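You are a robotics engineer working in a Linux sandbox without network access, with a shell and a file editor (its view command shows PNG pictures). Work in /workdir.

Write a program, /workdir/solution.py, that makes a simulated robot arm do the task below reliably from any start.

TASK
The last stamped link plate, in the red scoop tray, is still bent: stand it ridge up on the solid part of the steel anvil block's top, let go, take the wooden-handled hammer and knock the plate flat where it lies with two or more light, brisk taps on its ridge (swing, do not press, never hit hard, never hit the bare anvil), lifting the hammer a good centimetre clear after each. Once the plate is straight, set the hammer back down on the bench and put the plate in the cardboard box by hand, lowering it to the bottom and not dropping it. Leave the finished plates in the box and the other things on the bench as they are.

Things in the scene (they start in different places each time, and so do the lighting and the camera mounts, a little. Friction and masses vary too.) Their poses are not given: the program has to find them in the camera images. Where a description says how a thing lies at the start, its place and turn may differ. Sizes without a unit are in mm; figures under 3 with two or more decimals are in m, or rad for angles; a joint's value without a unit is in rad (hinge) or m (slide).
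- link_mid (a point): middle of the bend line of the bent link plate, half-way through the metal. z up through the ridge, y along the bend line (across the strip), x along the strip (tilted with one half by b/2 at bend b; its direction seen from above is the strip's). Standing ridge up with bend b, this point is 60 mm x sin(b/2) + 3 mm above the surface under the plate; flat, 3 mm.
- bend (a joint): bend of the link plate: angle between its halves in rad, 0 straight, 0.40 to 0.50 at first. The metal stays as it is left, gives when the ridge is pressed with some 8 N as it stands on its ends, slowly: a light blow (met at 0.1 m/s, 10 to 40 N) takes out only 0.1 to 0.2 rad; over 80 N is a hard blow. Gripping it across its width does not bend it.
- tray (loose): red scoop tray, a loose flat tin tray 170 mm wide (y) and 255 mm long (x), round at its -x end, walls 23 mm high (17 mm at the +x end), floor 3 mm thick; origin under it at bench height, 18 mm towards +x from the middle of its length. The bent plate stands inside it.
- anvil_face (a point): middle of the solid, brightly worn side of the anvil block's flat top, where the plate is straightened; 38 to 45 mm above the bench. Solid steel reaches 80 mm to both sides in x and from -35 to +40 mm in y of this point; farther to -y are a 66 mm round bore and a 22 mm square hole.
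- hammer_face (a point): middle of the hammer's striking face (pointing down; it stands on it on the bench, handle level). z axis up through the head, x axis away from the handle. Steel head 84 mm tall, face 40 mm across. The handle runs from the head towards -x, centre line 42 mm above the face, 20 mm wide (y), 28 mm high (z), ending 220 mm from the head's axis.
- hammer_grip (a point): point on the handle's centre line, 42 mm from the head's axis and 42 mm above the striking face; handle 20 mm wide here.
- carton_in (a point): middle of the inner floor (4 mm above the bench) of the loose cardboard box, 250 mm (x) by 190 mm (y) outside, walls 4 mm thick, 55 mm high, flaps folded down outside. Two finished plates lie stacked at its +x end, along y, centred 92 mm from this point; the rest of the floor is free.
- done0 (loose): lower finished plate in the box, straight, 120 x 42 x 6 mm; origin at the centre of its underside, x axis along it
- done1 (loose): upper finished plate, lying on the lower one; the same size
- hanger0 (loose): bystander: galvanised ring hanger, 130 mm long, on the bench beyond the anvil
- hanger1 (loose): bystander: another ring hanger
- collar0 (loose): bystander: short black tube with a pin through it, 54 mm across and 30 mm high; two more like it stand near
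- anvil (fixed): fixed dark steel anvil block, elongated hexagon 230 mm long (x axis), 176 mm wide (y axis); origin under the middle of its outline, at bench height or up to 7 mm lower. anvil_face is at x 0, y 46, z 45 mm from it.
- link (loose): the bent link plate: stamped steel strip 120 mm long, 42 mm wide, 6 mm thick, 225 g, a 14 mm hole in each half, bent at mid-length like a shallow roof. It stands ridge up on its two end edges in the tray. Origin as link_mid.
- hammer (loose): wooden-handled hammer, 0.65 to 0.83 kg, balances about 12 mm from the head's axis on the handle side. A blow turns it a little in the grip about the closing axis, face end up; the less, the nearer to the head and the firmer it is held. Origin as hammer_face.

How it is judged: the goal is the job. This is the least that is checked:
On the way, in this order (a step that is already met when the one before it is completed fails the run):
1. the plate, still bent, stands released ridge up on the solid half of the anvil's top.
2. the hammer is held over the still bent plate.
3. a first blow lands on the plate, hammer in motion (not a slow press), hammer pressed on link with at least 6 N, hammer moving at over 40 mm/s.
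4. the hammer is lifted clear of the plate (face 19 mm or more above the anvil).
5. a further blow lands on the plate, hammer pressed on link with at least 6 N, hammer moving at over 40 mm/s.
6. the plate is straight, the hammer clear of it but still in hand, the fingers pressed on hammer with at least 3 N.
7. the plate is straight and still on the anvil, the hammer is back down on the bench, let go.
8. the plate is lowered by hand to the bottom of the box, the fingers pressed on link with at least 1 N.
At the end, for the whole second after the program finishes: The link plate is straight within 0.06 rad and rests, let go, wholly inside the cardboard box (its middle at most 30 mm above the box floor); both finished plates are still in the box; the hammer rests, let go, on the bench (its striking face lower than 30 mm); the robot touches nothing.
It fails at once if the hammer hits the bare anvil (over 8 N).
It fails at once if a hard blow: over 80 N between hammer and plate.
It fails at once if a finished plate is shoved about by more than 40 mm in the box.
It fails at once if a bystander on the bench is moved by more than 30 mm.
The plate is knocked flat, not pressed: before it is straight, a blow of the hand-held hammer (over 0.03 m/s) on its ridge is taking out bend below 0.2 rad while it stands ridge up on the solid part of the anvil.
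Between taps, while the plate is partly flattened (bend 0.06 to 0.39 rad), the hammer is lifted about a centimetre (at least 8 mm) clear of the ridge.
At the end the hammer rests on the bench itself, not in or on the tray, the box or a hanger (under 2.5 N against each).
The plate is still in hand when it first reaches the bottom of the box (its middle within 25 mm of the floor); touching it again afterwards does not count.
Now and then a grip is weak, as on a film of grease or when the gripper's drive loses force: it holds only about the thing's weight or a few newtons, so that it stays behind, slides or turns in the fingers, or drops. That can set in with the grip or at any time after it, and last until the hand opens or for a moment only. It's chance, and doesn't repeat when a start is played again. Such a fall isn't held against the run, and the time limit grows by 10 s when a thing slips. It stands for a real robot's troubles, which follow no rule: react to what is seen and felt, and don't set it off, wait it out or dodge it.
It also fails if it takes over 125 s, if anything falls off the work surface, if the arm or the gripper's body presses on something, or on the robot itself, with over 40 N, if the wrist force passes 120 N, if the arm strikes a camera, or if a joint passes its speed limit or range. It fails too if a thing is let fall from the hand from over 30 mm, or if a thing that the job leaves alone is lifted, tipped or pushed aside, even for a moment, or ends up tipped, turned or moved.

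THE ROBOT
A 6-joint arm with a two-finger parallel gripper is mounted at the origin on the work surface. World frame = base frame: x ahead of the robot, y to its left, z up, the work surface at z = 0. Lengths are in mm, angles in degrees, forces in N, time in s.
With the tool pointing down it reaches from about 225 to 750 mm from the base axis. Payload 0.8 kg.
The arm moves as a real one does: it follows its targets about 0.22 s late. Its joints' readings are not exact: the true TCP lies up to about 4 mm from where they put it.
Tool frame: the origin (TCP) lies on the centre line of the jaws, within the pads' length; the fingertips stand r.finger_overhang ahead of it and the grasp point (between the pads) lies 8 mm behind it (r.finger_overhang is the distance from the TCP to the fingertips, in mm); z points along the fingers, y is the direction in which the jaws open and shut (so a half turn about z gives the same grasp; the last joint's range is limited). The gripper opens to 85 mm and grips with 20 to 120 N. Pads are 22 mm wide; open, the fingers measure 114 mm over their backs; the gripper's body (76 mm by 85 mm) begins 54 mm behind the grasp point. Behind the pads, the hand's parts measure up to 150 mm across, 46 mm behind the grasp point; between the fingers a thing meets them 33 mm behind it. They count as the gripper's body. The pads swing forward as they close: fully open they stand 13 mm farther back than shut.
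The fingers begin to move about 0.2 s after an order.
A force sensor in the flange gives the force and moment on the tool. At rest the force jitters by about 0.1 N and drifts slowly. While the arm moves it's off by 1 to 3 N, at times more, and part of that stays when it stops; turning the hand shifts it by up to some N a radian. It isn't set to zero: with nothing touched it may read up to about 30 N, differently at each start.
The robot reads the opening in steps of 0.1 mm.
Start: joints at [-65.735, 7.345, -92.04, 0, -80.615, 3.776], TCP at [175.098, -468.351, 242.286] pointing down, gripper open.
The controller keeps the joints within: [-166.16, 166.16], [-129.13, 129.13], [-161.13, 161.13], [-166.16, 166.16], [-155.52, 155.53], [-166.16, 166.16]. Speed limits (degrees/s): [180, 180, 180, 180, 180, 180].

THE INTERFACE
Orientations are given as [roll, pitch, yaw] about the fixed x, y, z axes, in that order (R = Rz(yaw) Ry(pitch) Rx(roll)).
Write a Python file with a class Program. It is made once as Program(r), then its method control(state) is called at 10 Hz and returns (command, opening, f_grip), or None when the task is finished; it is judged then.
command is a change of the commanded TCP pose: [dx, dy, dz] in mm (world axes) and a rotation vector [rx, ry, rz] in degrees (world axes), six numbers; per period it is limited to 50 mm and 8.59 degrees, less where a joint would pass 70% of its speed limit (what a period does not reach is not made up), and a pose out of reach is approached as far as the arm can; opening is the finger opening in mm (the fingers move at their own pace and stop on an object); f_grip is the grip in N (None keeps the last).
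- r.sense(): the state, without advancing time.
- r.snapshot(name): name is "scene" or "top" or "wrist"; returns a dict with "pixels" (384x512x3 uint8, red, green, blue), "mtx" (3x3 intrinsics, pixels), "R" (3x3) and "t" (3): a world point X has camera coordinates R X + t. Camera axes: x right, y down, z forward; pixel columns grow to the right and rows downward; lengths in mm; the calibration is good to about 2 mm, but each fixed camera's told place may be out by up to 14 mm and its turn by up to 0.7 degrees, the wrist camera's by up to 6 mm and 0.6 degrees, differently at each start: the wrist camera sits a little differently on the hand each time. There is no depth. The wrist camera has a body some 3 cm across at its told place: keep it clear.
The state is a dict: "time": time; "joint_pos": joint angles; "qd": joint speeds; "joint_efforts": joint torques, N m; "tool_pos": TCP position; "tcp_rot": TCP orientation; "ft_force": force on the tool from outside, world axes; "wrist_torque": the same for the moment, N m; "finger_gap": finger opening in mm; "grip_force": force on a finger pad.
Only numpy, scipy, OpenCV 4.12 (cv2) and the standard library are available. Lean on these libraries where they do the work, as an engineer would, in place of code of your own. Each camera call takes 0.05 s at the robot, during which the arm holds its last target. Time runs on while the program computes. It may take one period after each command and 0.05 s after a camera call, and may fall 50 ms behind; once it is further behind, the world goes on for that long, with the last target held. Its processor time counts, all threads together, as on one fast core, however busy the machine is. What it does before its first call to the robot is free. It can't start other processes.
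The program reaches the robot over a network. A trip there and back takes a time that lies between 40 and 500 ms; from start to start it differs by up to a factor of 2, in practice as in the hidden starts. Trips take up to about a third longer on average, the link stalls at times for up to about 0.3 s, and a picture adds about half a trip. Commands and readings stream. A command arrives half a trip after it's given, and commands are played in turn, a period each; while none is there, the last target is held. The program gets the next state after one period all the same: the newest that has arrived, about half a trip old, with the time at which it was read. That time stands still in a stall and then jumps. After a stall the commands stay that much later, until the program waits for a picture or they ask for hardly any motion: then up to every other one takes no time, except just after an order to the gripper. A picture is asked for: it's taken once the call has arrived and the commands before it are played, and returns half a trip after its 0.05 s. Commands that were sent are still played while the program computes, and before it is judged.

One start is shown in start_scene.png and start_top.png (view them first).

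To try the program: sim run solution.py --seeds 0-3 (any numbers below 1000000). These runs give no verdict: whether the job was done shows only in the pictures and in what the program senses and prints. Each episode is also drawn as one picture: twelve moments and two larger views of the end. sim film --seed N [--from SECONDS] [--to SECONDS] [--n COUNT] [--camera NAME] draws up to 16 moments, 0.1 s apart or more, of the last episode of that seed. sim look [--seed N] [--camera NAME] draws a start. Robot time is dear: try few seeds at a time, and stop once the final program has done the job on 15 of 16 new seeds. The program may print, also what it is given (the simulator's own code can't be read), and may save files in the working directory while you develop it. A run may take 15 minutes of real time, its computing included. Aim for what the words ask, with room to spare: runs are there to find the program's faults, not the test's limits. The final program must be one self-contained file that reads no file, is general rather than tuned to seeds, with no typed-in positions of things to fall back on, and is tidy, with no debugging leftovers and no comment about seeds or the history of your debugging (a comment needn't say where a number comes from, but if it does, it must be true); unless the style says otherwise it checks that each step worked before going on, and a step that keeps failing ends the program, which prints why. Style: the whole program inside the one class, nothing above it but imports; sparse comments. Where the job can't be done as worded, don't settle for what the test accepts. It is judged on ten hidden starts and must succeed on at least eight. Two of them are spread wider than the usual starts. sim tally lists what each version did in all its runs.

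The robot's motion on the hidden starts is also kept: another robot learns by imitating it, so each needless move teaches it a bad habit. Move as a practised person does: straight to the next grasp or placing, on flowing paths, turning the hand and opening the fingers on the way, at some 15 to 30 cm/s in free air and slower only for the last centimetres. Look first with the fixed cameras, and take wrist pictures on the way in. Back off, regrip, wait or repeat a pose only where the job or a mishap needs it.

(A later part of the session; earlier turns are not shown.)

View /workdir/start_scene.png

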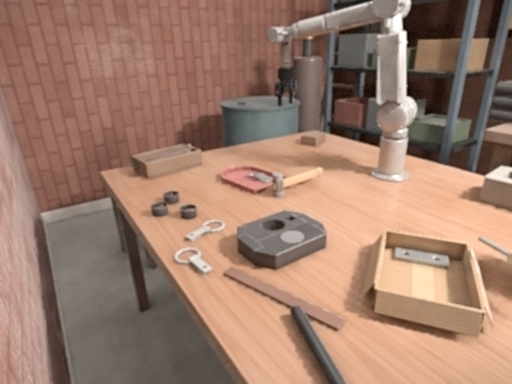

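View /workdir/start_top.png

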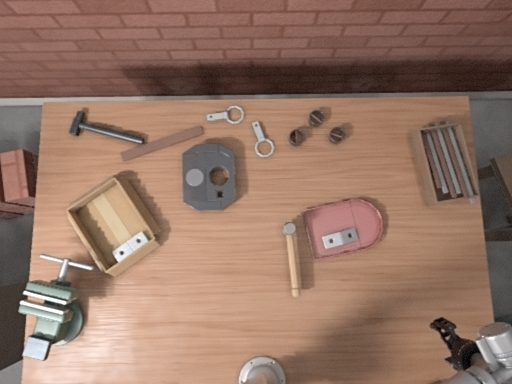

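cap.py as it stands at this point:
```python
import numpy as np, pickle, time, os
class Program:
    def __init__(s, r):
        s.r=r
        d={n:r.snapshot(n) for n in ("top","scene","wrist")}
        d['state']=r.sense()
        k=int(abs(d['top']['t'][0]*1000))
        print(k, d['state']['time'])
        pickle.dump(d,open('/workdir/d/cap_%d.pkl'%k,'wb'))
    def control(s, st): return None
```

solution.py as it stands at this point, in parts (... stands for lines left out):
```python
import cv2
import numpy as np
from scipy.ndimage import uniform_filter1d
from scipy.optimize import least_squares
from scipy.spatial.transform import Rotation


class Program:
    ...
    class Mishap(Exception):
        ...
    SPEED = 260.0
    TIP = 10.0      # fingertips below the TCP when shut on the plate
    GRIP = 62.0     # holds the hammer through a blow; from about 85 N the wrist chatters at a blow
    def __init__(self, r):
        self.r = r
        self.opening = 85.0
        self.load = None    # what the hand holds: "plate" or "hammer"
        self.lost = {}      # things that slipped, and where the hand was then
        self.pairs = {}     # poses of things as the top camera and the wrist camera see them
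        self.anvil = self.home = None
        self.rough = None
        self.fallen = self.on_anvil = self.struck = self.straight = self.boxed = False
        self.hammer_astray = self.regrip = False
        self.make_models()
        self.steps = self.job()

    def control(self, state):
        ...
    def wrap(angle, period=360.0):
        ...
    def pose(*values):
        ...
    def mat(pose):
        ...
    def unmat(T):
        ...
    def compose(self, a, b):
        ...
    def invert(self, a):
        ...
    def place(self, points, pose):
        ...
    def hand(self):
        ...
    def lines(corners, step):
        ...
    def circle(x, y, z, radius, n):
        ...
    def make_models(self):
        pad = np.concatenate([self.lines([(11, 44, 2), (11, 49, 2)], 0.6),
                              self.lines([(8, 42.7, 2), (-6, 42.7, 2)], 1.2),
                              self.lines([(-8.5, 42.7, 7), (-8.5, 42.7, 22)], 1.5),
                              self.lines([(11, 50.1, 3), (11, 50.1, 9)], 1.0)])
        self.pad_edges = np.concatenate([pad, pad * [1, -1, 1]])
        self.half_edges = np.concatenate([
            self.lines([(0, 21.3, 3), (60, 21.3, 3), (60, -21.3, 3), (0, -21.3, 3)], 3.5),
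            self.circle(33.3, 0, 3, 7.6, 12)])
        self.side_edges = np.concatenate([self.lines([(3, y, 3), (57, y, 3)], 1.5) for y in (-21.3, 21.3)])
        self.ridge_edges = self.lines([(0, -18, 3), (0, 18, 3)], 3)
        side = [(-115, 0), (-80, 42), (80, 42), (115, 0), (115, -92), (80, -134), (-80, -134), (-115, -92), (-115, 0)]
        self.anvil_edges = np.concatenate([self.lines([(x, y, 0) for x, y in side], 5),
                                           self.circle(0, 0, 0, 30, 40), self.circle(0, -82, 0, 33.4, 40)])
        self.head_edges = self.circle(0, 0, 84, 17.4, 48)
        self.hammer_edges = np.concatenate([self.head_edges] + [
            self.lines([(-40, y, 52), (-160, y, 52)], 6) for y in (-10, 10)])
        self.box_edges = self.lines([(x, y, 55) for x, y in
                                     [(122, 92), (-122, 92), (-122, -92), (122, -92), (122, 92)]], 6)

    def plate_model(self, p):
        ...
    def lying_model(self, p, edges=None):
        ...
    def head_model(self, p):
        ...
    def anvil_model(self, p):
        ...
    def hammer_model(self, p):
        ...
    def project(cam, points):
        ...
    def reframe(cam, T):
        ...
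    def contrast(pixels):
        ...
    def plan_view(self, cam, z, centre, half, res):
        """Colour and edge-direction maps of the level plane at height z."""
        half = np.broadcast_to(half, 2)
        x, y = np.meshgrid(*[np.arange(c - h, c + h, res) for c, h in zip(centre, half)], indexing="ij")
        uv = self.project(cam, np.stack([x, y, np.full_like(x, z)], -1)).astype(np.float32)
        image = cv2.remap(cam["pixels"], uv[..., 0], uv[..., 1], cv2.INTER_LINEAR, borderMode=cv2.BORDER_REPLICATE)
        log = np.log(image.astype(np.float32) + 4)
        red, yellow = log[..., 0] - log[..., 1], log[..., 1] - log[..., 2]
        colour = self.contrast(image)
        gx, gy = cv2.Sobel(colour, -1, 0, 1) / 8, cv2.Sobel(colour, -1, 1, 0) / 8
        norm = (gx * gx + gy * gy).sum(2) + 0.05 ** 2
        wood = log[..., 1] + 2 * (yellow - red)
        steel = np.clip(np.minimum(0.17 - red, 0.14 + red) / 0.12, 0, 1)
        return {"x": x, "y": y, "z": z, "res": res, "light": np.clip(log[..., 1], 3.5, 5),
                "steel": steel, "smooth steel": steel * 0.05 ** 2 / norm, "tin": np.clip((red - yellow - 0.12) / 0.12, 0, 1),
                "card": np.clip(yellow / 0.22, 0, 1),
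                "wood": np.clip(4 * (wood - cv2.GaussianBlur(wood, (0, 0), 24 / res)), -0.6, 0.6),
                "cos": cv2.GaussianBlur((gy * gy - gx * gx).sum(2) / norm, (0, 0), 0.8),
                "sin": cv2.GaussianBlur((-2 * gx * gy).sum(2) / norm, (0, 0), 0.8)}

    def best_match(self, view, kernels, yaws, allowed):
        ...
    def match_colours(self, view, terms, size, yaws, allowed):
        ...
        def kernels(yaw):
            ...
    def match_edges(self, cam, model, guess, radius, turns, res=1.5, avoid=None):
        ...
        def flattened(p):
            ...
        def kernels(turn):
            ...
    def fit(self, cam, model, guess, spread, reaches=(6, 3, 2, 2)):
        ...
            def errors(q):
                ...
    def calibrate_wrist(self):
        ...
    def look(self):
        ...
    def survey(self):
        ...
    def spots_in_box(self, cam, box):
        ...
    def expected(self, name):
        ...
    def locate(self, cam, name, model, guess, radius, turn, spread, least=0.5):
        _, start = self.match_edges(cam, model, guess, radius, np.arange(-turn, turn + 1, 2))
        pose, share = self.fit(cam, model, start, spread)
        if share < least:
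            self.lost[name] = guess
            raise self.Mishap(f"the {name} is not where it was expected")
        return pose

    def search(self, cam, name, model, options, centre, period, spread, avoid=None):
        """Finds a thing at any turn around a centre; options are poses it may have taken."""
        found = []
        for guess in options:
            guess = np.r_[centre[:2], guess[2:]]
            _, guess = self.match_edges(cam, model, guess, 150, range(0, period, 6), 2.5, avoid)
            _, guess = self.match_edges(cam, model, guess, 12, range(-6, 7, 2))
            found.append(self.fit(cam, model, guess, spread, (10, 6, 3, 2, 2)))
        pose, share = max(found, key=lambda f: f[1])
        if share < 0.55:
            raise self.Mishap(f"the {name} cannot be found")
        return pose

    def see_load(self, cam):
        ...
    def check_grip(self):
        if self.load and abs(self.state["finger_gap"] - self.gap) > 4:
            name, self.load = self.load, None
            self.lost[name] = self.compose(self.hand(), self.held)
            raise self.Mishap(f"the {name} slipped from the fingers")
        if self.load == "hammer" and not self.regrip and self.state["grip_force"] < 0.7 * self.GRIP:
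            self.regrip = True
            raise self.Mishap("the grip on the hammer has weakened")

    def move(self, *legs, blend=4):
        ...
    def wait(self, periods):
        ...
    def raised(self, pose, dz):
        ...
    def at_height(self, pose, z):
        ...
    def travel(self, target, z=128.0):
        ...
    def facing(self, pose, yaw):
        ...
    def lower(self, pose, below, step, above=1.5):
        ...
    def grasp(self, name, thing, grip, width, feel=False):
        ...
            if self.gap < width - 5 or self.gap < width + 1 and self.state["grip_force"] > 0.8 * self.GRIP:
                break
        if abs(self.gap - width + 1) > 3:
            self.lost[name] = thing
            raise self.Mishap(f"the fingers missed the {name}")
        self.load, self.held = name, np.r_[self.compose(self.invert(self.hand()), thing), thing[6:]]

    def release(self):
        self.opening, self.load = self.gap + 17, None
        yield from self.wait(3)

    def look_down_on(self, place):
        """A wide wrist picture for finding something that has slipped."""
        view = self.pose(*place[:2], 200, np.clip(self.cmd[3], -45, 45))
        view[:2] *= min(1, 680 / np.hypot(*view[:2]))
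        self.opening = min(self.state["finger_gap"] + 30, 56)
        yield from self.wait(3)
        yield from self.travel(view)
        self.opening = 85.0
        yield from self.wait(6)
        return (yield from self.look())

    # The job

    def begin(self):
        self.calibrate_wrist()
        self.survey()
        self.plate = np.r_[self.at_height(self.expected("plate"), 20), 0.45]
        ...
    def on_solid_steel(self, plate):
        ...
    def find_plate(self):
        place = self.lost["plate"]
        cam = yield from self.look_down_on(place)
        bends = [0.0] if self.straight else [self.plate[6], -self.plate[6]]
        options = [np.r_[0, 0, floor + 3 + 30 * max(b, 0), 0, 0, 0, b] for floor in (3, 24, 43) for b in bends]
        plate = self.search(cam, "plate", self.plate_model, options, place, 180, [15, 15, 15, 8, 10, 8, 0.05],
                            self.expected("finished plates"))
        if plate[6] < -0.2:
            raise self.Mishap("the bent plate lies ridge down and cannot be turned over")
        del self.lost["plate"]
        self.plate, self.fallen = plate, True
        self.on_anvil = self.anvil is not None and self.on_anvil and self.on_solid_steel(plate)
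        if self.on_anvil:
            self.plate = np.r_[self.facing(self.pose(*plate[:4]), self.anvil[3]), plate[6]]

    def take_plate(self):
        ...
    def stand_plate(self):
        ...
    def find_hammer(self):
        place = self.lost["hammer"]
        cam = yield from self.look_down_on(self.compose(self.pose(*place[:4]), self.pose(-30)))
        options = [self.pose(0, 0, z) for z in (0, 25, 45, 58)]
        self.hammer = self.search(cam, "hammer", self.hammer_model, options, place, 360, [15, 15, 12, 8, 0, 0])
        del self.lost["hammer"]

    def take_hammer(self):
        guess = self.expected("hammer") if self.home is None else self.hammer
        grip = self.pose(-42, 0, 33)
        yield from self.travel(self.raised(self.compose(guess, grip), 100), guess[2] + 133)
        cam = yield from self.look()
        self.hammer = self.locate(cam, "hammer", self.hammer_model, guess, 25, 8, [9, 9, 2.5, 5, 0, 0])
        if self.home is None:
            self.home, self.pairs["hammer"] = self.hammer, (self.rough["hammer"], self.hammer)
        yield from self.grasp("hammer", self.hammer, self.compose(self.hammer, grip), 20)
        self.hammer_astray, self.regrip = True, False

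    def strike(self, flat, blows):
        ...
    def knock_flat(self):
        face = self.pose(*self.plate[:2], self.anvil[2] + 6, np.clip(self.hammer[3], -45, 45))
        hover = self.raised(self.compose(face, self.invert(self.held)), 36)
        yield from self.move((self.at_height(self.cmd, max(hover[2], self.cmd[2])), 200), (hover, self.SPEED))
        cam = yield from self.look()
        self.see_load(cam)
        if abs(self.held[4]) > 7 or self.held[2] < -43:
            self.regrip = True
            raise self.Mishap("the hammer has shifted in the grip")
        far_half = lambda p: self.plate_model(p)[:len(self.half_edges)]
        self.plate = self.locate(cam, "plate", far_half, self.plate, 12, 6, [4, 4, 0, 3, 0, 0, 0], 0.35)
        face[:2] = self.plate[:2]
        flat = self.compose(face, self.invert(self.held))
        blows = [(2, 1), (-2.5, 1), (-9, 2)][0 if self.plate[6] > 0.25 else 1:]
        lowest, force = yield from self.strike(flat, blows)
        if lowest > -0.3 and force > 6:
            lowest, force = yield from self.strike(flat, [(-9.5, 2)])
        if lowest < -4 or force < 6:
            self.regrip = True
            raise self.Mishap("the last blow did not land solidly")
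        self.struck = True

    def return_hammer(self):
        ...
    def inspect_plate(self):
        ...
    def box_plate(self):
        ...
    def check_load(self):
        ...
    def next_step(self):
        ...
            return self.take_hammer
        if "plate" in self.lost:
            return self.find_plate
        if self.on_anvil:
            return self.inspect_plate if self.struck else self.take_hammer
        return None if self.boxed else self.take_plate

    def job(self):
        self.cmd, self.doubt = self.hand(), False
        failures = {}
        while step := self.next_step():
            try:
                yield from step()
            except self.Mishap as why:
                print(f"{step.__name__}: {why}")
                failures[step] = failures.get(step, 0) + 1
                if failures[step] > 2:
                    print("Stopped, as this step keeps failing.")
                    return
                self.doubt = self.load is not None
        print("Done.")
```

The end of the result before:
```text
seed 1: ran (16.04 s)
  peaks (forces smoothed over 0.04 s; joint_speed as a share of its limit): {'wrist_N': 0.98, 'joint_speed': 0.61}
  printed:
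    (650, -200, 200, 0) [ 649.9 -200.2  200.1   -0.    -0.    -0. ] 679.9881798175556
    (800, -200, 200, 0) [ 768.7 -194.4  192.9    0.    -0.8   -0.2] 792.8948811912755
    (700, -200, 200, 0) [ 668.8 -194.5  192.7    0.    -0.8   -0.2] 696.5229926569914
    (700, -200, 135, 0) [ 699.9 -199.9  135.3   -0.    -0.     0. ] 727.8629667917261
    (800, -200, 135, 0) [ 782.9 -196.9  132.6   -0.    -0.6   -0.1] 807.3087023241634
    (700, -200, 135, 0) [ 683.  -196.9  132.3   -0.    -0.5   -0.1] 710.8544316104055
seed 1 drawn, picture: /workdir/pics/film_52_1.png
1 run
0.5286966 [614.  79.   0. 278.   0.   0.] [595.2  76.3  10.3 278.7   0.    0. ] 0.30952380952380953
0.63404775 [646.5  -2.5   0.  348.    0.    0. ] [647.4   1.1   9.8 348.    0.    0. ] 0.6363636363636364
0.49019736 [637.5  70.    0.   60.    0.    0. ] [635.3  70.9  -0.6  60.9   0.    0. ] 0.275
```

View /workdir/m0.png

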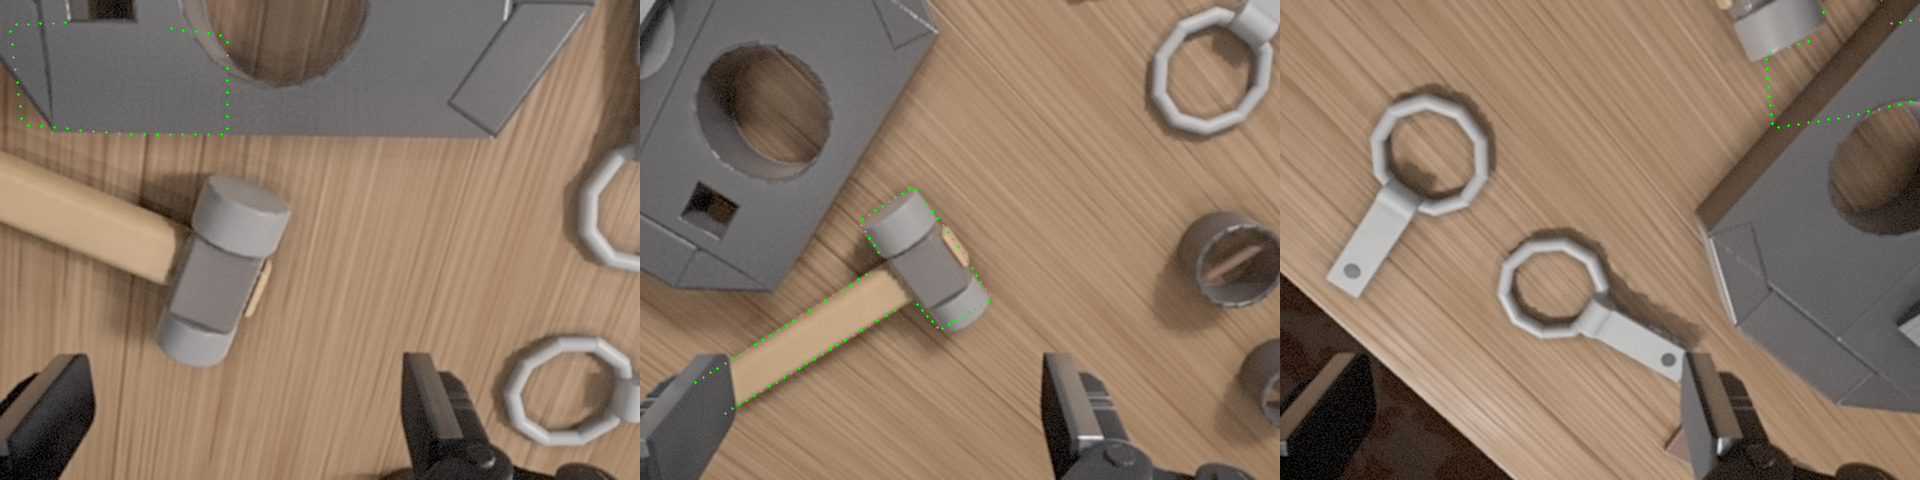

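```bash
cd /workdir; python3 - <<'E'
s=open('solution.py').read()
def rep(a,b):
    global s
    assert s.count(a)==1,a
    s=s.replace(a,b)
a=s.index("        self.opening = 85.0\n");b=s.index("        self.make_models()")
s=s[:a]+'''        self.opening = 85.0
        self.rough = None            # poses from the top camera
        self.pairs = {}              # (rough, true) poses of things the wrist camera has seen since
        self.anvil = self.home = None   # home: where the hammer stood
        self.load = None             # "plate" or "hammer"; self.held is its pose in the hand's frame
        self.doubt = False           # the load may have shifted
        self.lost = {}               # things to be searched for, and about where
        self.fallen = self.on_anvil = self.struck = self.straight = self.boxed = False
        self.hammer_out = self.regrip = False
        self.failures = Counter()
'''+s[b:]
s=s.replace("hammer_astray","hammer_out")
rep("import cv2\n","from collections import Counter\n\nimport cv2\n")
rep('''        self.box_edges =''','''        toppled = [(-21, 18), (-19, 42), (19, 42), (21, 0), (19, -42), (-19, -42), (-21, -18)]
        self.toppled_edges = np.concatenate([self.lines([(x, y, 21) for x, y in toppled], 5)] + [
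            self.lines([(-30, y, 26), (-170, y, 26)], 6) for y in (-14, 14)])
        self.box_edges =''')
rep('''    # Vision
''','''    def toppled_model(self, p):
        return self.place(self.toppled_edges, p)

    # Vision
''')
rep('''        norm = (gx * gx''','''        outside = ((uv < 0) | (uv > [511, 383])).any(2)
        gx[outside] = gy[outside] = 0
        norm = (gx * gx''')
rep('''        pose, share = max(found, key=lambda f: f[1])
        if share < 0.55:
            raise self.Mishap(f"the {name} cannot be found")
        return pose
''','''        pose, share = max(found, key=lambda f: f[1])
        pose[3] = self.wrap(pose[3])
        return pose, share
''')
rep("def search(self, cam, name, model,","def search(self, cam, model,")
rep('''options are poses it may have taken."""''','''options are poses it may have taken.
        Returns the best pose and the share of its edges found."""''')
rep('''        plate = self.search(cam, "plate", self.plate_model, options, place, 180, [15, 15, 15, 8, 10, 8, 0.05],
                            self.expected("finished plates"))
''','''        plate, share = self.search(cam, self.plate_model, options, place, 180, [15, 15, 15, 8, 10, 8, 0.05],
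                                   self.expected("finished plates"))
        if share < 0.68:
            raise self.Mishap("the plate cannot be found")
''')
rep('''        self.on_anvil = self.anvil is not None and self.on_anvil and self.on_solid_steel(plate)
        if self.on_anvil:
            self.plate = np.r_[self.facing(self.pose(*plate[:4]), self.anvil[3]), plate[6]]
''','''        self.on_anvil = self.anvil is not None and self.on_solid_steel(plate)
        if self.on_anvil:
            self.plate = self.facing(np.r_[self.pose(*plate[:4]), plate[6]], self.anvil[3])
''')
rep('''        self.hammer = self.search(cam, "hammer", self.hammer_model, options, place, 360, [15, 15, 12, 8, 0, 0])
        del self.lost["hammer"]
''','''        spread = [15, 15, 12, 8, 0, 0]
        self.hammer, share = self.search(cam, self.hammer_model, options, place, 360, spread)
        if share < 0.68:
            toppled, share = self.search(cam, self.toppled_model, options[::2], place, 360, spread)
            if share < 0.5:
                raise self.Mishap("the hammer cannot be found")
            if toppled[2] > 22 or not self.struck:
                raise self.Mishap("the hammer has fallen on its side and cannot be stood up again")
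            print("The hammer has fallen on its side; it is left lying on the bench.")
            self.hammer_out = False
        del self.lost["hammer"]
''')
rep('''        """A wide wrist picture for finding something that has slipped."""
        view = self.pose(*place[:2], 200, np.clip(self.cmd[3], -45, 45))
        view[:2] *= min(1, 680 / np.hypot(*view[:2]))
        self.opening = min(self.state["finger_gap"] + 30, 56)
        yield from self.wait(3)
        yield from self.travel(view)
        self.opening = 85.0
        yield from self.wait(6)
''','''        """A wide wrist picture for finding something that has slipped, from higher up at each try."""
        view = self.pose(*place[:2], 200 + 50 * self.failures[self.step], np.clip(self.cmd[3], -45, 45))
        view[:2] *= min(1, 690 / np.hypot(*view[:2]))
        if self.cmd[2] < 110:
            self.opening = self.state["finger_gap"] + 12
            yield from self.wait(3)
            yield from self.move((self.at_height(self.cmd, 130), 200))
        self.opening = 85.0
        yield from self.travel(view)
        yield from self.wait(2)
''')
rep('''        if self.load and abs(self.state["finger_gap"] - self.gap) > 4:
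            name, self.load = self.load, None
            self.lost[name] = self.compose(self.hand(), self.held)
''','''        if not self.load:
            return
        if abs(self.state["finger_gap"] - self.gap) > 4:
            name, self.load = self.load, None
            self.lost[name] = self.last_felt
''')
rep('''        if self.load == "hammer" and not self.regrip''','''        if self.state["grip_force"] > 1:
            self.last_felt = self.compose(self.hand(), self.held)
        if self.load == "hammer" and not self.regrip''')
a=s.index("        if feel:\n");b=s.index("    def release")
s=s[:a]+'''        if feel:
            met = yield from self.lower(grip, 4, 0.7, above=8)
            if met > 16:
                self.lost[name] = thing
                raise self.Mishap(f"something keeps the fingers from the {name}")
            yield self.raised(self.cmd, 2.5 if met > -np.inf else 0)
            yield from self.wait(3)
        else:
            yield from self.move((self.raised(grip, min(40, self.cmd[2] - grip[2])), 220),
                                 (self.raised(grip, 10), 160), (grip, 70), blend=3)
            yield from self.wait(1)
        wide = self.opening
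        if not (yield from self.close(width)) and self.gap > width - 5:
            self.opening = wide
            yield from self.wait(9)
            yield from self.close(width)
        if abs(self.gap - width + 1) > 3:
            self.lost[name] = thing
            raise self.Mishap(f"the fingers missed the {name}")
        self.load, self.last_felt = name, thing
        self.held = np.r_[self.compose(self.invert(self.hand()), thing), thing[6:]]

    def close(self, width):
        """Shuts the fingers on something of the given width; tells whether the grip is firm."""
        self.opening = 0.0
        for _ in range(16):
            yield self.cmd
            self.gap = self.state["finger_gap"]
            if self.gap < width - 5:
                break
            if self.gap < width + 1 and self.state["grip_force"] > 0.8 * self.GRIP:
                return True
        return False

'''+s[b:]
rep('''        far_half = lambda p: self.plate_model(p)[:len(self.half_edges)]
        self.plate = self.locate(cam, "plate", far_half, self.plate, 12, 6, [4, 4, 0, 3, 0, 0, 0], 0.35)
        face[:2] = self.plate[:2]
''','''        far_half = lambda p: self.lying_model(p)[:len(self.half_edges)]
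        guess = np.r_[self.at_height(self.plate, self.anvil[2] + 3), self.plate[6]]
        seen = self.locate(cam, "plate", far_half, guess, 12, 6, [4, 4, 0, 3, 0, 0, 0.1], 0.35)
        face[:2] = self.plate[:2] = seen[:2]
''')
a=s.index("    def job(self)")
s=s[:a]+'''    def job(self):
        self.cmd = self.hand()
        while step := self.next_step():
            self.step = step
            try:
                yield from step()
            except self.Mishap as why:
                print(f"{step.__name__}: {why}")
                self.failures[step] += 1
                self.doubt = self.load is not None
                if self.failures[step] > 2:
                    print("Stopped, as this step keeps failing.")
                    return
        print("Done: the plate is straight and lies in the box.")
'''
open('solution.py','w').write(s)
E
cat solution.py; sim run cap.py --seeds 100-123 | grep -c ran
```

```text
from collections import Counter

import cv2
import numpy as np
from scipy.ndimage import uniform_filter1d
from scipy.optimize import least_squares
from scipy.spatial.transform import Rotation


class Program:
    """Poses are [x, y, z, yaw, pitch, roll] in mm and degrees, a plate's followed by its bend.
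    The hand's frame lies at the TCP with z up, so that it is level when the tool points down."""

    class Mishap(Exception):
        """A step went wrong and can be tried again."""

    SPEED = 260.0
    TIP = 10.0      # fingertips below the TCP when shut on the plate
    GRIP = 62.0     # holds the hammer through a blow; from about 85 N the wrist chatters at a blow

    def __init__(self, r):
        self.r = r
        self.opening = 85.0
        self.rough = None            # poses from the top camera
        self.pairs = {}              # (rough, true) poses of things the wrist camera has seen since
        self.anvil = self.home = None   # home: where the hammer stood
        self.load = None             # "plate" or "hammer"; self.held is its pose in the hand's frame
        self.doubt = False           # the load may have shifted
        self.lost = {}               # things to be searched for, and about where
        self.fallen = self.on_anvil = self.struck = self.straight = self.boxed = False
        self.hammer_out = self.regrip = False
        self.failures = Counter()
        self.make_models()
        self.steps = self.job()

    def control(self, state):
        self.state = state
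        try:
            target = next(self.steps)
        except StopIteration:
            return None
        turn = Rotation.from_matrix(self.mat(target)[:3, :3] @ self.mat(self.cmd)[:3, :3].T)
        command = np.r_[target[:3] - self.cmd[:3], turn.as_rotvec(degrees=True)]
        self.cmd = np.array(target, float)
        return command, self.opening, self.GRIP

    # Geometry

    @staticmethod
    def wrap(angle, period=360.0):
        return (angle + period / 2) % period - period / 2

    @staticmethod
    def pose(*values):
        return np.r_[values, np.zeros(6 - len(values))]

    @staticmethod
    def mat(pose):
        T = np.eye(4)
        T[:3, :3] = Rotation.from_euler("ZYX", pose[3:6], degrees=True).as_matrix()
        T[:3, 3] = pose[:3]
        return T

    @staticmethod
    def unmat(T):
        return np.r_[T[:3, 3], Rotation.from_matrix(T[:3, :3]).as_euler("ZYX", degrees=True)]

    def compose(self, a, b):
        return self.unmat(self.mat(a) @ self.mat(b))

    def invert(self, a):
        return self.unmat(np.linalg.inv(self.mat(a)))

    def place(self, points, pose):
        T = self.mat(pose)
        return points @ T[:3, :3].T + T[:3, 3]

    def hand(self):
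        roll, pitch, yaw = self.state["tcp_rot"]
        return np.r_[self.state["tool_pos"], yaw, pitch, self.wrap(roll - 180)]

    # Edge models: arrays of point pairs, each a point on an edge and a neighbour along it

    @staticmethod
    def lines(corners, step):
        edges = []
        for a, b in zip(np.array(corners[:-1], float), np.array(corners[1:], float)):
            length = np.linalg.norm(b - a)
            n = max(round(length / step), 1)
            p = a + (b - a) * ((np.arange(n) + 0.5) / n)[:, None]
            edges.append(np.stack([p, p + (b - a) / length], 1))
        return np.concatenate(edges)

    @staticmethod
    def circle(x, y, z, radius, n):
        a = np.linspace(0, 2 * np.pi, n, endpoint=False)[:, None] + [0, 0.01]
        return np.stack([x + radius * np.cos(a), y + radius * np.sin(a), z + 0 * a], -1)

    def make_models(self):
        pad = np.concatenate([self.lines([(11, 44, 2), (11, 49, 2)], 0.6),
                              self.lines([(8, 42.7, 2), (-6, 42.7, 2)], 1.2),
                              self.lines([(-8.5, 42.7, 7), (-8.5, 42.7, 22)], 1.5),
                              self.lines([(11, 50.1, 3), (11, 50.1, 9)], 1.0)])
        self.pad_edges = np.concatenate([pad, pad * [1, -1, 1]])
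        self.half_edges = np.concatenate([
            self.lines([(0, 21.3, 3), (60, 21.3, 3), (60, -21.3, 3), (0, -21.3, 3)], 3.5),
            self.circle(33.3, 0, 3, 7.6, 12)])
        self.side_edges = np.concatenate([self.lines([(3, y, 3), (57, y, 3)], 1.5) for y in (-21.3, 21.3)])
        self.ridge_edges = self.lines([(0, -18, 3), (0, 18, 3)], 3)
        side = [(-115, 0), (-80, 42), (80, 42), (115, 0), (115, -92), (80, -134), (-80, -134), (-115, -92), (-115, 0)]
        self.anvil_edges = np.concatenate([self.lines([(x, y, 0) for x, y in side], 5),
                                           self.circle(0, 0, 0, 30, 40), self.circle(0, -82, 0, 33.4, 40)])
        self.head_edges = self.circle(0, 0, 84, 17.4, 48)
        self.hammer_edges = np.concatenate([self.head_edges] + [
            self.lines([(-40, y, 52), (-160, y, 52)], 6) for y in (-10, 10)])
        toppled = [(-21, 18), (-19, 42), (19, 42), (21, 0), (19, -42), (-19, -42), (-21, -18)]
        self.toppled_edges = np.concatenate([self.lines([(x, y, 21) for x, y in toppled], 5)] + [
            self.lines([(-30, y, 26), (-170, y, 26)], 6) for y in (-14, 14)])
        self.box_edges = self.lines([(x, y, 55) for x, y in
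                                     [(122, 92), (-122, 92), (-122, -92), (122, -92), (122, 92)]], 6)

    def plate_model(self, p):
        half = self.place(self.half_edges, self.pose(0, 0, 0, 0, np.degrees(p[6]) / 2))
        return self.place(np.concatenate([half, half * [-1, 1, 1], self.ridge_edges]), p)

    def lying_model(self, p, edges=None):
        """The plate with its pose taken at the height of its ends, so that the bend lifts only the ridge."""
        half = self.place(self.half_edges if edges is None else edges,
                          self.pose(0, 0, 60 * np.sin(p[6] / 2), 0, np.degrees(p[6]) / 2))
        return self.place(np.concatenate([half, half * [-1, 1, 1]]), p)

    def head_model(self, p):
        return self.place(self.head_edges, p)

    def anvil_model(self, p):
        return self.place(self.anvil_edges, p)

    def hammer_model(self, p):
        return self.place(self.hammer_edges, p)

    def toppled_model(self, p):
        return self.place(self.toppled_edges, p)

    # Vision

    @staticmethod
    def project(cam, points):
        p = (points @ cam["R"].T + cam["t"]) @ cam["mtx"].T
        return p[..., :2] / p[..., 2:]

    @staticmethod
    def reframe(cam, T):
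        return dict(cam, R=cam["R"] @ T[:3, :3], t=cam["R"] @ T[:3, 3] + cam["t"])

    @staticmethod
    def contrast(pixels):
        """Brightness and two colour differences; colour counts more, as it ignores glints."""
        return cv2.transform(pixels.astype(np.float32), np.array([[0, 0.35, 0], [1, 0, -1], [1, -1, 0]]) / 50)

    def plan_view(self, cam, z, centre, half, res):
        """Colour and edge-direction maps of the level plane at height z."""
        half = np.broadcast_to(half, 2)
        x, y = np.meshgrid(*[np.arange(c - h, c + h, res) for c, h in zip(centre, half)], indexing="ij")
        uv = self.project(cam, np.stack([x, y, np.full_like(x, z)], -1)).astype(np.float32)
        image = cv2.remap(cam["pixels"], uv[..., 0], uv[..., 1], cv2.INTER_LINEAR, borderMode=cv2.BORDER_REPLICATE)
        log = np.log(image.astype(np.float32) + 4)
        red, yellow = log[..., 0] - log[..., 1], log[..., 1] - log[..., 2]
        colour = self.contrast(image)
        gx, gy = cv2.Sobel(colour, -1, 0, 1) / 8, cv2.Sobel(colour, -1, 1, 0) / 8
        outside = ((uv < 0) | (uv > [511, 383])).any(2)
        gx[outside] = gy[outside] = 0
        norm = (gx * gx + gy * gy).sum(2) + 0.05 ** 2
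        wood = log[..., 1] + 2 * (yellow - red)
        steel = np.clip(np.minimum(0.17 - red, 0.14 + red) / 0.12, 0, 1)
        return {"x": x, "y": y, "z": z, "res": res, "light": np.clip(log[..., 1], 3.5, 5),
                "steel": steel, "smooth steel": steel * 0.05 ** 2 / norm, "tin": np.clip((red - yellow - 0.12) / 0.12, 0, 1),
                "card": np.clip(yellow / 0.22, 0, 1),
                "wood": np.clip(4 * (wood - cv2.GaussianBlur(wood, (0, 0), 24 / res)), -0.6, 0.6),
                "cos": cv2.GaussianBlur((gy * gy - gx * gx).sum(2) / norm, (0, 0), 0.8),
                "sin": cv2.GaussianBlur((-2 * gx * gy).sum(2) / norm, (0, 0), 0.8)}

    def best_match(self, view, kernels, yaws, allowed):
        best = (-np.inf, None)
        for yaw in yaws:
            score = sum(cv2.filter2D(view[name], -1, k.astype(np.float32), borderType=cv2.BORDER_REPLICATE)
                        for name, k in kernels(yaw))
            score = np.where(allowed, score, -np.inf)
            i = np.unravel_index(score.argmax(), score.shape)
            if score[i] > best[0]:
                best = (score[i], self.pose(view["x"][i], view["y"][i], view["z"], yaw))
        return best

    def match_colours(self, view, terms, size, yaws, allowed):
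        """Best place for a template of (map, region where it is high, region where it is low)."""
        n = int(size / view["res"])
        dx, dy = np.mgrid[-n:n + 1, -n:n + 1] * view["res"]

        def kernels(yaw):
            c, s = np.cos(np.radians(yaw)), np.sin(np.radians(yaw))
            u, v = c * dx + s * dy, c * dy - s * dx
            for name, high, low in terms:
                a, b = high(u, v), low(u, v)
                yield name, a / a.sum() - b / b.sum()
        return self.best_match(view, kernels, yaws, allowed)

    def match_edges(self, cam, model, guess, radius, turns, res=1.5, avoid=None):
        """Slides and turns an edge model about a guess; returns the best score and pose."""
        guess = np.array(guess, float)
        eye = -cam["R"].T @ cam["t"]
        z = model(guess)[:, 0, 2].mean()

        def flattened(p):
            e = model(p)
            return (eye + (e - eye) * (z - eye[2]) / (e[..., 2:] - eye[2]))[..., :2] - guess[:2]
        n = int(np.linalg.norm(flattened(guess), axis=2).max() * 1.15 / res) + 2
        view = self.plan_view(cam, z, guess[:2], radius + n * res, res)

        def kernels(turn):
            e = flattened(guess + turn * (np.arange(len(guess)) == 3))
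            cells = tuple(np.clip(np.round(e[:, 0] / res).astype(int) + n, 0, 2 * n).T)
            angle = 2 * np.arctan2(*(e[:, 1] - e[:, 0]).T[::-1])
            for name, weight in (("cos", np.cos(angle)), ("sin", np.sin(angle))):
                kernel = np.zeros((2 * n + 1, 2 * n + 1))
                np.add.at(kernel, cells, weight / len(e))
                yield name, kernel
        near = np.hypot(view["x"] - guess[0], view["y"] - guess[1]) <= radius
        if avoid is not None:
            near &= np.hypot(view["x"] - avoid[0], view["y"] - avoid[1]) > 35
        score, found = self.best_match(view, kernels, turns, near)
        guess[:2], guess[3] = found[:2], guess[3] + found[3]
        return score, guess

    def fit(self, cam, model, guess, spread, reaches=(6, 3, 2, 2)):
        """Snaps a model to the picture's edges; returns its pose and the share of edge points found."""
        image = cv2.GaussianBlur(self.contrast(cam["pixels"]), (0, 0), 0.8)
        guess, spread = np.array(guess, float), np.array(spread, float)
        free = np.eye(len(guess))[spread > 0] * spread
        q = np.zeros(len(free))
        for reach in reaches:
            ends = self.project(cam, model(guess + q @ free))
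            uv, along = ends[:, 0], ends[:, 1] - ends[:, 0]
            along /= np.linalg.norm(along, axis=1, keepdims=True)
            normal = along[:, ::-1] * [1, -1]
            s = np.arange(-reach - 1.5, reach + 1.6, 0.5)
            profile = 0
            for k in (-1.5, 0, 1.5):
                at = ((uv + k * along)[:, None] + normal[:, None] * s[:, None]).astype(np.float32)
                profile += cv2.remap(image, at, None, cv2.INTER_CUBIC, borderMode=cv2.BORDER_REPLICATE) / 3
            slope = np.linalg.norm(profile[:, 2:] - profile[:, :-2], axis=2)
            left, mid, right, s = slope[:, :-2], slope[:, 1:-1], slope[:, 2:], s[2:-2]
            merit = ((mid >= left) & (mid > right)) * np.minimum(mid, 0.5) * np.exp(-0.5 * (s / reach) ** 2)
            offset = s + 0.25 * (right - left) / np.maximum(2 * mid - left - right, 1e-6)
            edge = uv + normal * offset[np.arange(len(uv)), merit.argmax(1)][:, None]
            inside = ((uv > 3) & (uv < [508, 380])).all(1)
            found = inside & (merit.max(1) > 0.02)

            def errors(q):
                seen = self.project(cam, model(guess + q @ free)[:, 0])
                return np.r_[((seen - edge) * normal).sum(1)[found], 0.5 * q]
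            q = least_squares(errors, q, loss="cauchy", f_scale=reach / 4, max_nfev=6).x
        return guess + q @ free, (abs(errors(q)[:found.sum()]) < 1).sum() / max(inside.sum(), 40)

    def calibrate_wrist(self):
        """Corrects the wrist camera's told mount so that the open pads appear where they are."""
        told = self.r.snapshot("wrist")
        cam = self.reframe(told, self.mat(self.cmd))
        model = lambda p: self.place(self.pad_edges, p)
        starts = [self.match_edges(cam, model, self.pose(0, 0, z), 11, [0], 0.5) for z in range(-6, 11, 2)]
        shift, share = self.fit(cam, model, max(starts, key=lambda m: m[0])[1], [4, 4, 4, 0.5, 0, 0], (3, 2, 2))
        if share < 0.5:
            raise self.Mishap("the wrist camera does not show the fingers")
        self.told_mount, self.mount = cam, self.reframe(cam, self.mat(shift))

    def look(self):
        """A wrist picture in world coordinates, with the hand's pose at that moment."""
        yield from self.wait(2)   # the lagging arm would blur it
        cam = self.r.snapshot("wrist")
        T = np.eye(4)
        T[:3, :3] = cam["R"].T @ self.told_mount["R"]
        T[:3, 3] = cam["R"].T @ (self.told_mount["t"] - cam["t"])
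        return dict(self.reframe(self.mount, np.linalg.inv(T)), pixels=cam["pixels"], hand=self.unmat(T))

    def survey(self):
        """Rough poses of the plate, the anvil, the hammer and the box from the top camera."""
        cam = self.r.snapshot("top")
        rect = lambda a, b, x=0, y=0: lambda u, v: (abs(u - x) <= a) & (abs(v - y) <= b)
        disc = lambda radius, y=0: lambda u, v: np.hypot(u, v - y) <= radius
        minus = lambda f, g: lambda u, v: f(u, v) & ~g(u, v)
        views = {z: self.plan_view(cam, z, (500, 0), (400, 740), 5.0) for z in (14, 42, 52, 84)}
        x, y = views[14]["x"], views[14]["y"]
        away = lambda p, distance: np.hypot(x - p[0], y - p[1]) > distance
        in_reach = away((0, 0), 230) & ~away((0, 0), 830) & (x > 200)
        strip, around = rect(56, 17), minus(rect(75, 36), rect(63, 24))
        found = {"plate": self.match_colours(views[14], [("steel", strip, around), ("tin", around, strip)],
                                             85, range(-90, 90, 6), in_reach)}
        found["anvil"] = self.match_colours(
            views[42], [("steel", minus(rect(95, 75, 0, -46), disc(36, -82)), disc(28, -82)),
                        ("smooth steel", rect(95, 75, 0, -46), minus(rect(130, 105, 0, -46), rect(118, 93, 0, -46))),
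< truncated lines 299-435 >
...over to the target."""
        rise = self.at_height(self.cmd, max(z, self.cmd[2]))
        yield from self.move((rise, 220), (self.at_height(target, max(z, target[2])), self.SPEED),
                             (target, 200), blend=5)

    def facing(self, pose, yaw):
        """The plate's pose or its half turn, whichever is nearer to a yaw and within the last joint's range."""
        bearing = np.degrees(np.arctan2(pose[1], pose[0]))
        both = [np.r_[self.compose(pose, self.pose(0, 0, 0, turn)), pose[6:]] for turn in (0, 180)]
        return min(both, key=lambda p: abs(p[3] - yaw) + 1000 * (abs(p[3] - bearing) > 145))

    def lower(self, pose, below, step, above=1.5):
        """Comes down to just above a pose, then feels for a support; returns how far above the pose it met one."""
        yield from self.move((self.raised(pose, min(above + 30, self.cmd[2] - pose[2])), 200),
                             (self.raised(pose, above + 6), 130), (self.raised(pose, above), 35), blend=3)
        free = []
        for _ in range(int((below + above) / step) + 10):
            self.check_grip()
            lift, z = self.state["ft_force"][2], self.state["tool_pos"][2]
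            if len(free) > 1 and lift > np.median(free) + (2.5 if z < pose[2] + above + 5 else 15):
                yield self.at_height(self.cmd, z - 0.3)
                return z - pose[2]
            free.append(lift)
            yield self.at_height(self.cmd, max(self.cmd[2] - step, pose[2] - below))
        return -np.inf

    def grasp(self, name, thing, grip, width, feel=False):
        """Takes a thing with the hand at `grip`; with `feel`, the fingertips first find what it lies on."""
        self.opening = width + (11 if name == "plate" else 16)
        if feel:
            met = yield from self.lower(grip, 4, 0.7, above=8)
            if met > 16:
                self.lost[name] = thing
                raise self.Mishap(f"something keeps the fingers from the {name}")
            yield self.raised(self.cmd, 2.5 if met > -np.inf else 0)
            yield from self.wait(3)
        else:
            yield from self.move((self.raised(grip, min(40, self.cmd[2] - grip[2])), 220),
                                 (self.raised(grip, 10), 160), (grip, 70), blend=3)
            yield from self.wait(1)
        wide = self.opening
        if not (yield from self.close(width)) and self.gap > width - 5:
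            self.opening = wide
            yield from self.wait(9)
            yield from self.close(width)
        if abs(self.gap - width + 1) > 3:
            self.lost[name] = thing
            raise self.Mishap(f"the fingers missed the {name}")
        self.load, self.last_felt = name, thing
        self.held = np.r_[self.compose(self.invert(self.hand()), thing), thing[6:]]

    def close(self, width):
        """Shuts the fingers on something of the given width; tells whether the grip is firm."""
        self.opening = 0.0
        for _ in range(16):
            yield self.cmd
            self.gap = self.state["finger_gap"]
            if self.gap < width - 5:
                break
            if self.gap < width + 1 and self.state["grip_force"] > 0.8 * self.GRIP:
                return True
        return False

    def release(self):
        self.opening, self.load = self.gap + 17, None
        yield from self.wait(3)

    def look_down_on(self, place):
        """A wide wrist picture for finding something that has slipped, from higher up at each try."""
        view = self.pose(*place[:2], 200 + 50 * self.failures[self.step], np.clip(self.cmd[3], -45, 45))
        view[:2] *= min(1, 690 / np.hypot(*view[:2]))
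        if self.cmd[2] < 110:
            self.opening = self.state["finger_gap"] + 12
            yield from self.wait(3)
            yield from self.move((self.at_height(self.cmd, 130), 200))
        self.opening = 85.0
        yield from self.travel(view)
        yield from self.wait(2)
        return (yield from self.look())

    # The job

    def begin(self):
        self.calibrate_wrist()
        self.survey()
        self.plate = np.r_[self.at_height(self.expected("plate"), 20), 0.45]
        yield from ()

    def on_solid_steel(self, plate):
        corners = np.array([(x, y, 0) for x in (-58, 58) for y in (-19, 19)])
        x, y, z = self.place(corners, self.compose(self.invert(self.anvil), plate)).T
        return max(abs(x)) < 80 and -35 < min(y) and max(y) < 40 and min(z) > -8

    def find_plate(self):
        place = self.lost["plate"]
        cam = yield from self.look_down_on(place)
        bends = [0.0] if self.straight else [self.plate[6], -self.plate[6]]
        options = [np.r_[0, 0, floor + 3 + 30 * max(b, 0), 0, 0, 0, b] for floor in (3, 24, 43) for b in bends]
        plate, share = self.search(cam, self.plate_model, options, place, 180, [15, 15, 15, 8, 10, 8, 0.05],
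                                   self.expected("finished plates"))
        if share < 0.68:
            raise self.Mishap("the plate cannot be found")
        if plate[6] < -0.2:
            raise self.Mishap("the bent plate lies ridge down and cannot be turned over")
        del self.lost["plate"]
        self.plate, self.fallen = plate, True
        self.on_anvil = self.anvil is not None and self.on_solid_steel(plate)
        if self.on_anvil:
            self.plate = self.facing(np.r_[self.pose(*plate[:4]), plate[6]], self.anvil[3])

    def take_plate(self):
        guess = self.facing(self.plate, self.expected("anvil")[3] + 0.1 * self.cmd[3])
        yield from self.travel(self.pose(*guess[:2], max(128, guess[2] + 80), guess[3]))
        cam = yield from self.look()
        spread = [9, 9, 9, 5, 6, 4, 0.03] if self.fallen else [9, 9, 4, 5, 0, 0, 0.03]
        plate = self.plate = self.locate(cam, "plate", self.plate_model, guess, 35, 8, spread)
        self.pairs.setdefault("plate", (self.rough["plate"], plate))
        tilt = np.where(abs(plate[4:6]) > 6, np.clip(plate[4:6], -25, 25), 0)
        grip = self.pose(*plate[:2], plate[2] + (6 if self.straight else -3), plate[3], *tilt)
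        yield from self.grasp("plate", plate, grip, 42, feel=self.fallen)

    def stand_plate(self):
        guess = self.expected("anvil")
        side = -12 if self.cmd[1] < guess[1] else -36   # the arm's lag shifts the view towards where it comes from
        yield from self.travel(self.at_height(self.compose(guess, self.pose(0, side)), 130))
        cam = yield from self.look()
        self.see_load(cam)
        self.anvil = self.locate(cam, "anvil", self.anvil_model, guess, 30, 10, [9, 9, 5, 5, 0, 0], 0.35)
        self.pairs["anvil"] = self.rough["anvil"], self.anvil
        bend = self.held[6]
        self.plate = np.r_[self.raised(self.anvil, 2.3 + 60 * np.sin(bend / 2)), bend]
        if abs((yield from self.lower(self.compose(self.plate, self.invert(self.held)), 7, 0.25))) > 7:
            raise self.Mishap("the plate did not meet the anvil where it should")
        yield from self.release()
        self.on_anvil, self.struck = True, False

    def find_hammer(self):
        place = self.lost["hammer"]
        cam = yield from self.look_down_on(self.compose(self.pose(*place[:4]), self.pose(-30)))
        options = [self.pose(0, 0, z) for z in (0, 25, 45, 58)]
        spread = [15, 15, 12, 8, 0, 0]
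        self.hammer, share = self.search(cam, self.hammer_model, options, place, 360, spread)
        if share < 0.68:
            toppled, share = self.search(cam, self.toppled_model, options[::2], place, 360, spread)
            if share < 0.5:
                raise self.Mishap("the hammer cannot be found")
            if toppled[2] > 22 or not self.struck:
                raise self.Mishap("the hammer has fallen on its side and cannot be stood up again")
            print("The hammer has fallen on its side; it is left lying on the bench.")
            self.hammer_out = False
        del self.lost["hammer"]

    def take_hammer(self):
        guess = self.expected("hammer") if self.home is None else self.hammer
        grip = self.pose(-42, 0, 33)
        yield from self.travel(self.raised(self.compose(guess, grip), 100), guess[2] + 133)
        cam = yield from self.look()
        self.hammer = self.locate(cam, "hammer", self.hammer_model, guess, 25, 8, [9, 9, 2.5, 5, 0, 0])
        if self.home is None:
            self.home, self.pairs["hammer"] = self.hammer, (self.rough["hammer"], self.hammer)
        yield from self.grasp("hammer", self.hammer, self.compose(self.hammer, grip), 20)
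        self.hammer_out, self.regrip = True, False

    def strike(self, flat, blows):
        """Swings at (depth, dwell) each, depth counted from the flat plate's level: the arm's lag rounds a
        swing off well short of it. Returns the lowest level reached and the greatest force felt."""
        levels = [depth + z for depth, dwell in blows for z in [24, 12, 0] + [0] * dwell + [15, 29, 34]]
        felt = []
        for i in range(len(levels) + 12):
            self.check_grip()
            felt.append((self.state["tool_pos"][2] - flat[2], self.state["ft_force"][2]))
            z, force = np.transpose(felt)
            if i >= len(levels) and z.argmin() > len(levels) - 6 and z[-1] > z.min() + 3:
                break
            yield self.raised(flat, levels[min(i, len(levels) - 1)])
        return z.min(), force.max() - np.median(force)

    def knock_flat(self):
        face = self.pose(*self.plate[:2], self.anvil[2] + 6, np.clip(self.hammer[3], -45, 45))
        hover = self.raised(self.compose(face, self.invert(self.held)), 36)
        yield from self.move((self.at_height(self.cmd, max(hover[2], self.cmd[2])), 200), (hover, self.SPEED))
        cam = yield from self.look()
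        self.see_load(cam)
        if abs(self.held[4]) > 7 or self.held[2] < -43:
            self.regrip = True
            raise self.Mishap("the hammer has shifted in the grip")
        far_half = lambda p: self.lying_model(p)[:len(self.half_edges)]
        guess = np.r_[self.at_height(self.plate, self.anvil[2] + 3), self.plate[6]]
        seen = self.locate(cam, "plate", far_half, guess, 12, 6, [4, 4, 0, 3, 0, 0, 0.1], 0.35)
        face[:2] = self.plate[:2] = seen[:2]
        flat = self.compose(face, self.invert(self.held))
        blows = [(2, 1), (-2.5, 1), (-9, 2)][0 if self.plate[6] > 0.25 else 1:]
        lowest, force = yield from self.strike(flat, blows)
        if lowest > -0.3 and force > 6:
            lowest, force = yield from self.strike(flat, [(-9.5, 2)])
        if lowest < -4 or force < 6:
            self.regrip = True
            raise self.Mishap("the last blow did not land solidly")
        self.struck = True

    def return_hammer(self):
        pose = self.compose(self.home, self.invert(self.held))
        clear = self.anvil[2] + 30 + pose[2] - self.home[2]
        if np.hypot(*(pose - self.cmd)[:2]) > 15:
            yield from self.move((self.at_height(self.cmd, max(clear, self.cmd[2])), 200),
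                                 (self.at_height(pose, clear), self.SPEED))
        if abs((yield from self.lower(pose, 10, 0.4))) > 7:
            raise self.Mishap("the hammer did not meet the bench where it should")
        yield from self.release()
        self.hammer, self.hammer_out = self.home, False

    def inspect_plate(self):
        """Takes the plate if it is straight: seen from the side, a bend shows as a kink in its long edges."""
        guess = np.r_[self.at_height(self.plate, self.anvil[2] + 3), 0.0]
        yield from self.travel(self.at_height(self.compose(guess, self.pose(-15, -45)), 130))
        sides = lambda p: self.lying_model(p, self.side_edges * [1, p[7], 1])
        for _ in range(2):
            cam = yield from self.look()
            plate = self.locate(cam, "plate", self.lying_model, guess, 20, 8, [9, 9, 0, 5, 0, 0, 0.1], 0.4)
            kink, share = self.fit(cam, sides, np.r_[plate, 1], [0, 3, 0, 2, 0, 0, 0.2, 0.03], (5, 3, 2, 2))
            plate[6] = kink[6]
            if plate[6] < 0.04 and share > 0.7:
                break
        self.plate = np.r_[self.raised(plate, 60 * np.sin(plate[6] / 2)), plate[6]]
        if plate[6] > 0.04:
            self.struck, self.on_anvil = False, self.on_solid_steel(plate)
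            raise self.Mishap(f"the plate is still bent by {plate[6]:.2f} rad")
        self.straight = True
        yield from self.grasp("plate", self.plate, self.at_height(plate, self.anvil[2] + self.TIP + 0.3), 42)

    def box_plate(self):
        box = self.at_height(self.expected("box"), self.home[2] + 8)
        spots = [(room, self.facing(self.compose(box, spot), self.cmd[3])) for room, spot in self.spots]
        _, spot = max(spots, key=lambda s: s[0] - 0.05 * abs(s[1][3] - self.cmd[3]))
        pose = self.compose(spot, self.invert(self.held))
        yield from self.travel(self.raised(pose, 70), 122)
        if abs((yield from self.lower(pose, 10, 0.5, above=2.5))) > 8:
            raise self.Mishap("the plate did not meet the bottom of the box where it should")
        yield from self.release()
        self.on_anvil, self.plate = False, np.r_[spot, 0.0]
        yield from self.move((self.at_height(self.cmd, 120), 200))
        cam = yield from self.look()
        self.locate(cam, "plate", self.plate_model, self.plate, 20, 8, [9, 9, 5, 5, 0, 0, 0])
        self.boxed = True

    def check_load(self):
        yield from self.move((self.raised(self.cmd, 20 if self.cmd[2] < 90 else 0), 120))
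        self.see_load((yield from self.look()))
        self.doubt = False

    def next_step(self):
        if self.rough is None:
            return self.begin
        if self.load and self.doubt:
            return self.check_load
        if self.load == "plate":
            return self.box_plate if self.straight else self.stand_plate
        if self.load == "hammer":
            ready = self.on_anvil and not (self.struck or self.regrip or "plate" in self.lost)
            return self.knock_flat if ready else self.return_hammer
        if "hammer" in self.lost:
            return self.find_hammer
        if self.hammer_out:
            return self.take_hammer
        if "plate" in self.lost:
            return self.find_plate
        if self.on_anvil:
            return self.inspect_plate if self.struck else self.take_hammer
        return None if self.boxed else self.take_plate

    def job(self):
        self.cmd = self.hand()
        while step := self.next_step():
            self.step = step
            try:
                yield from step()
            except self.Mishap as why:
                print(f"{step.__name__}: {why}")
                self.failures[step] += 1
                self.doubt = self.load is not None
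                if self.failures[step] > 2:
                    print("Stopped, as this step keeps failing.")
                    return
        print("Done: the plate is straight and lies in the box.")
24
```

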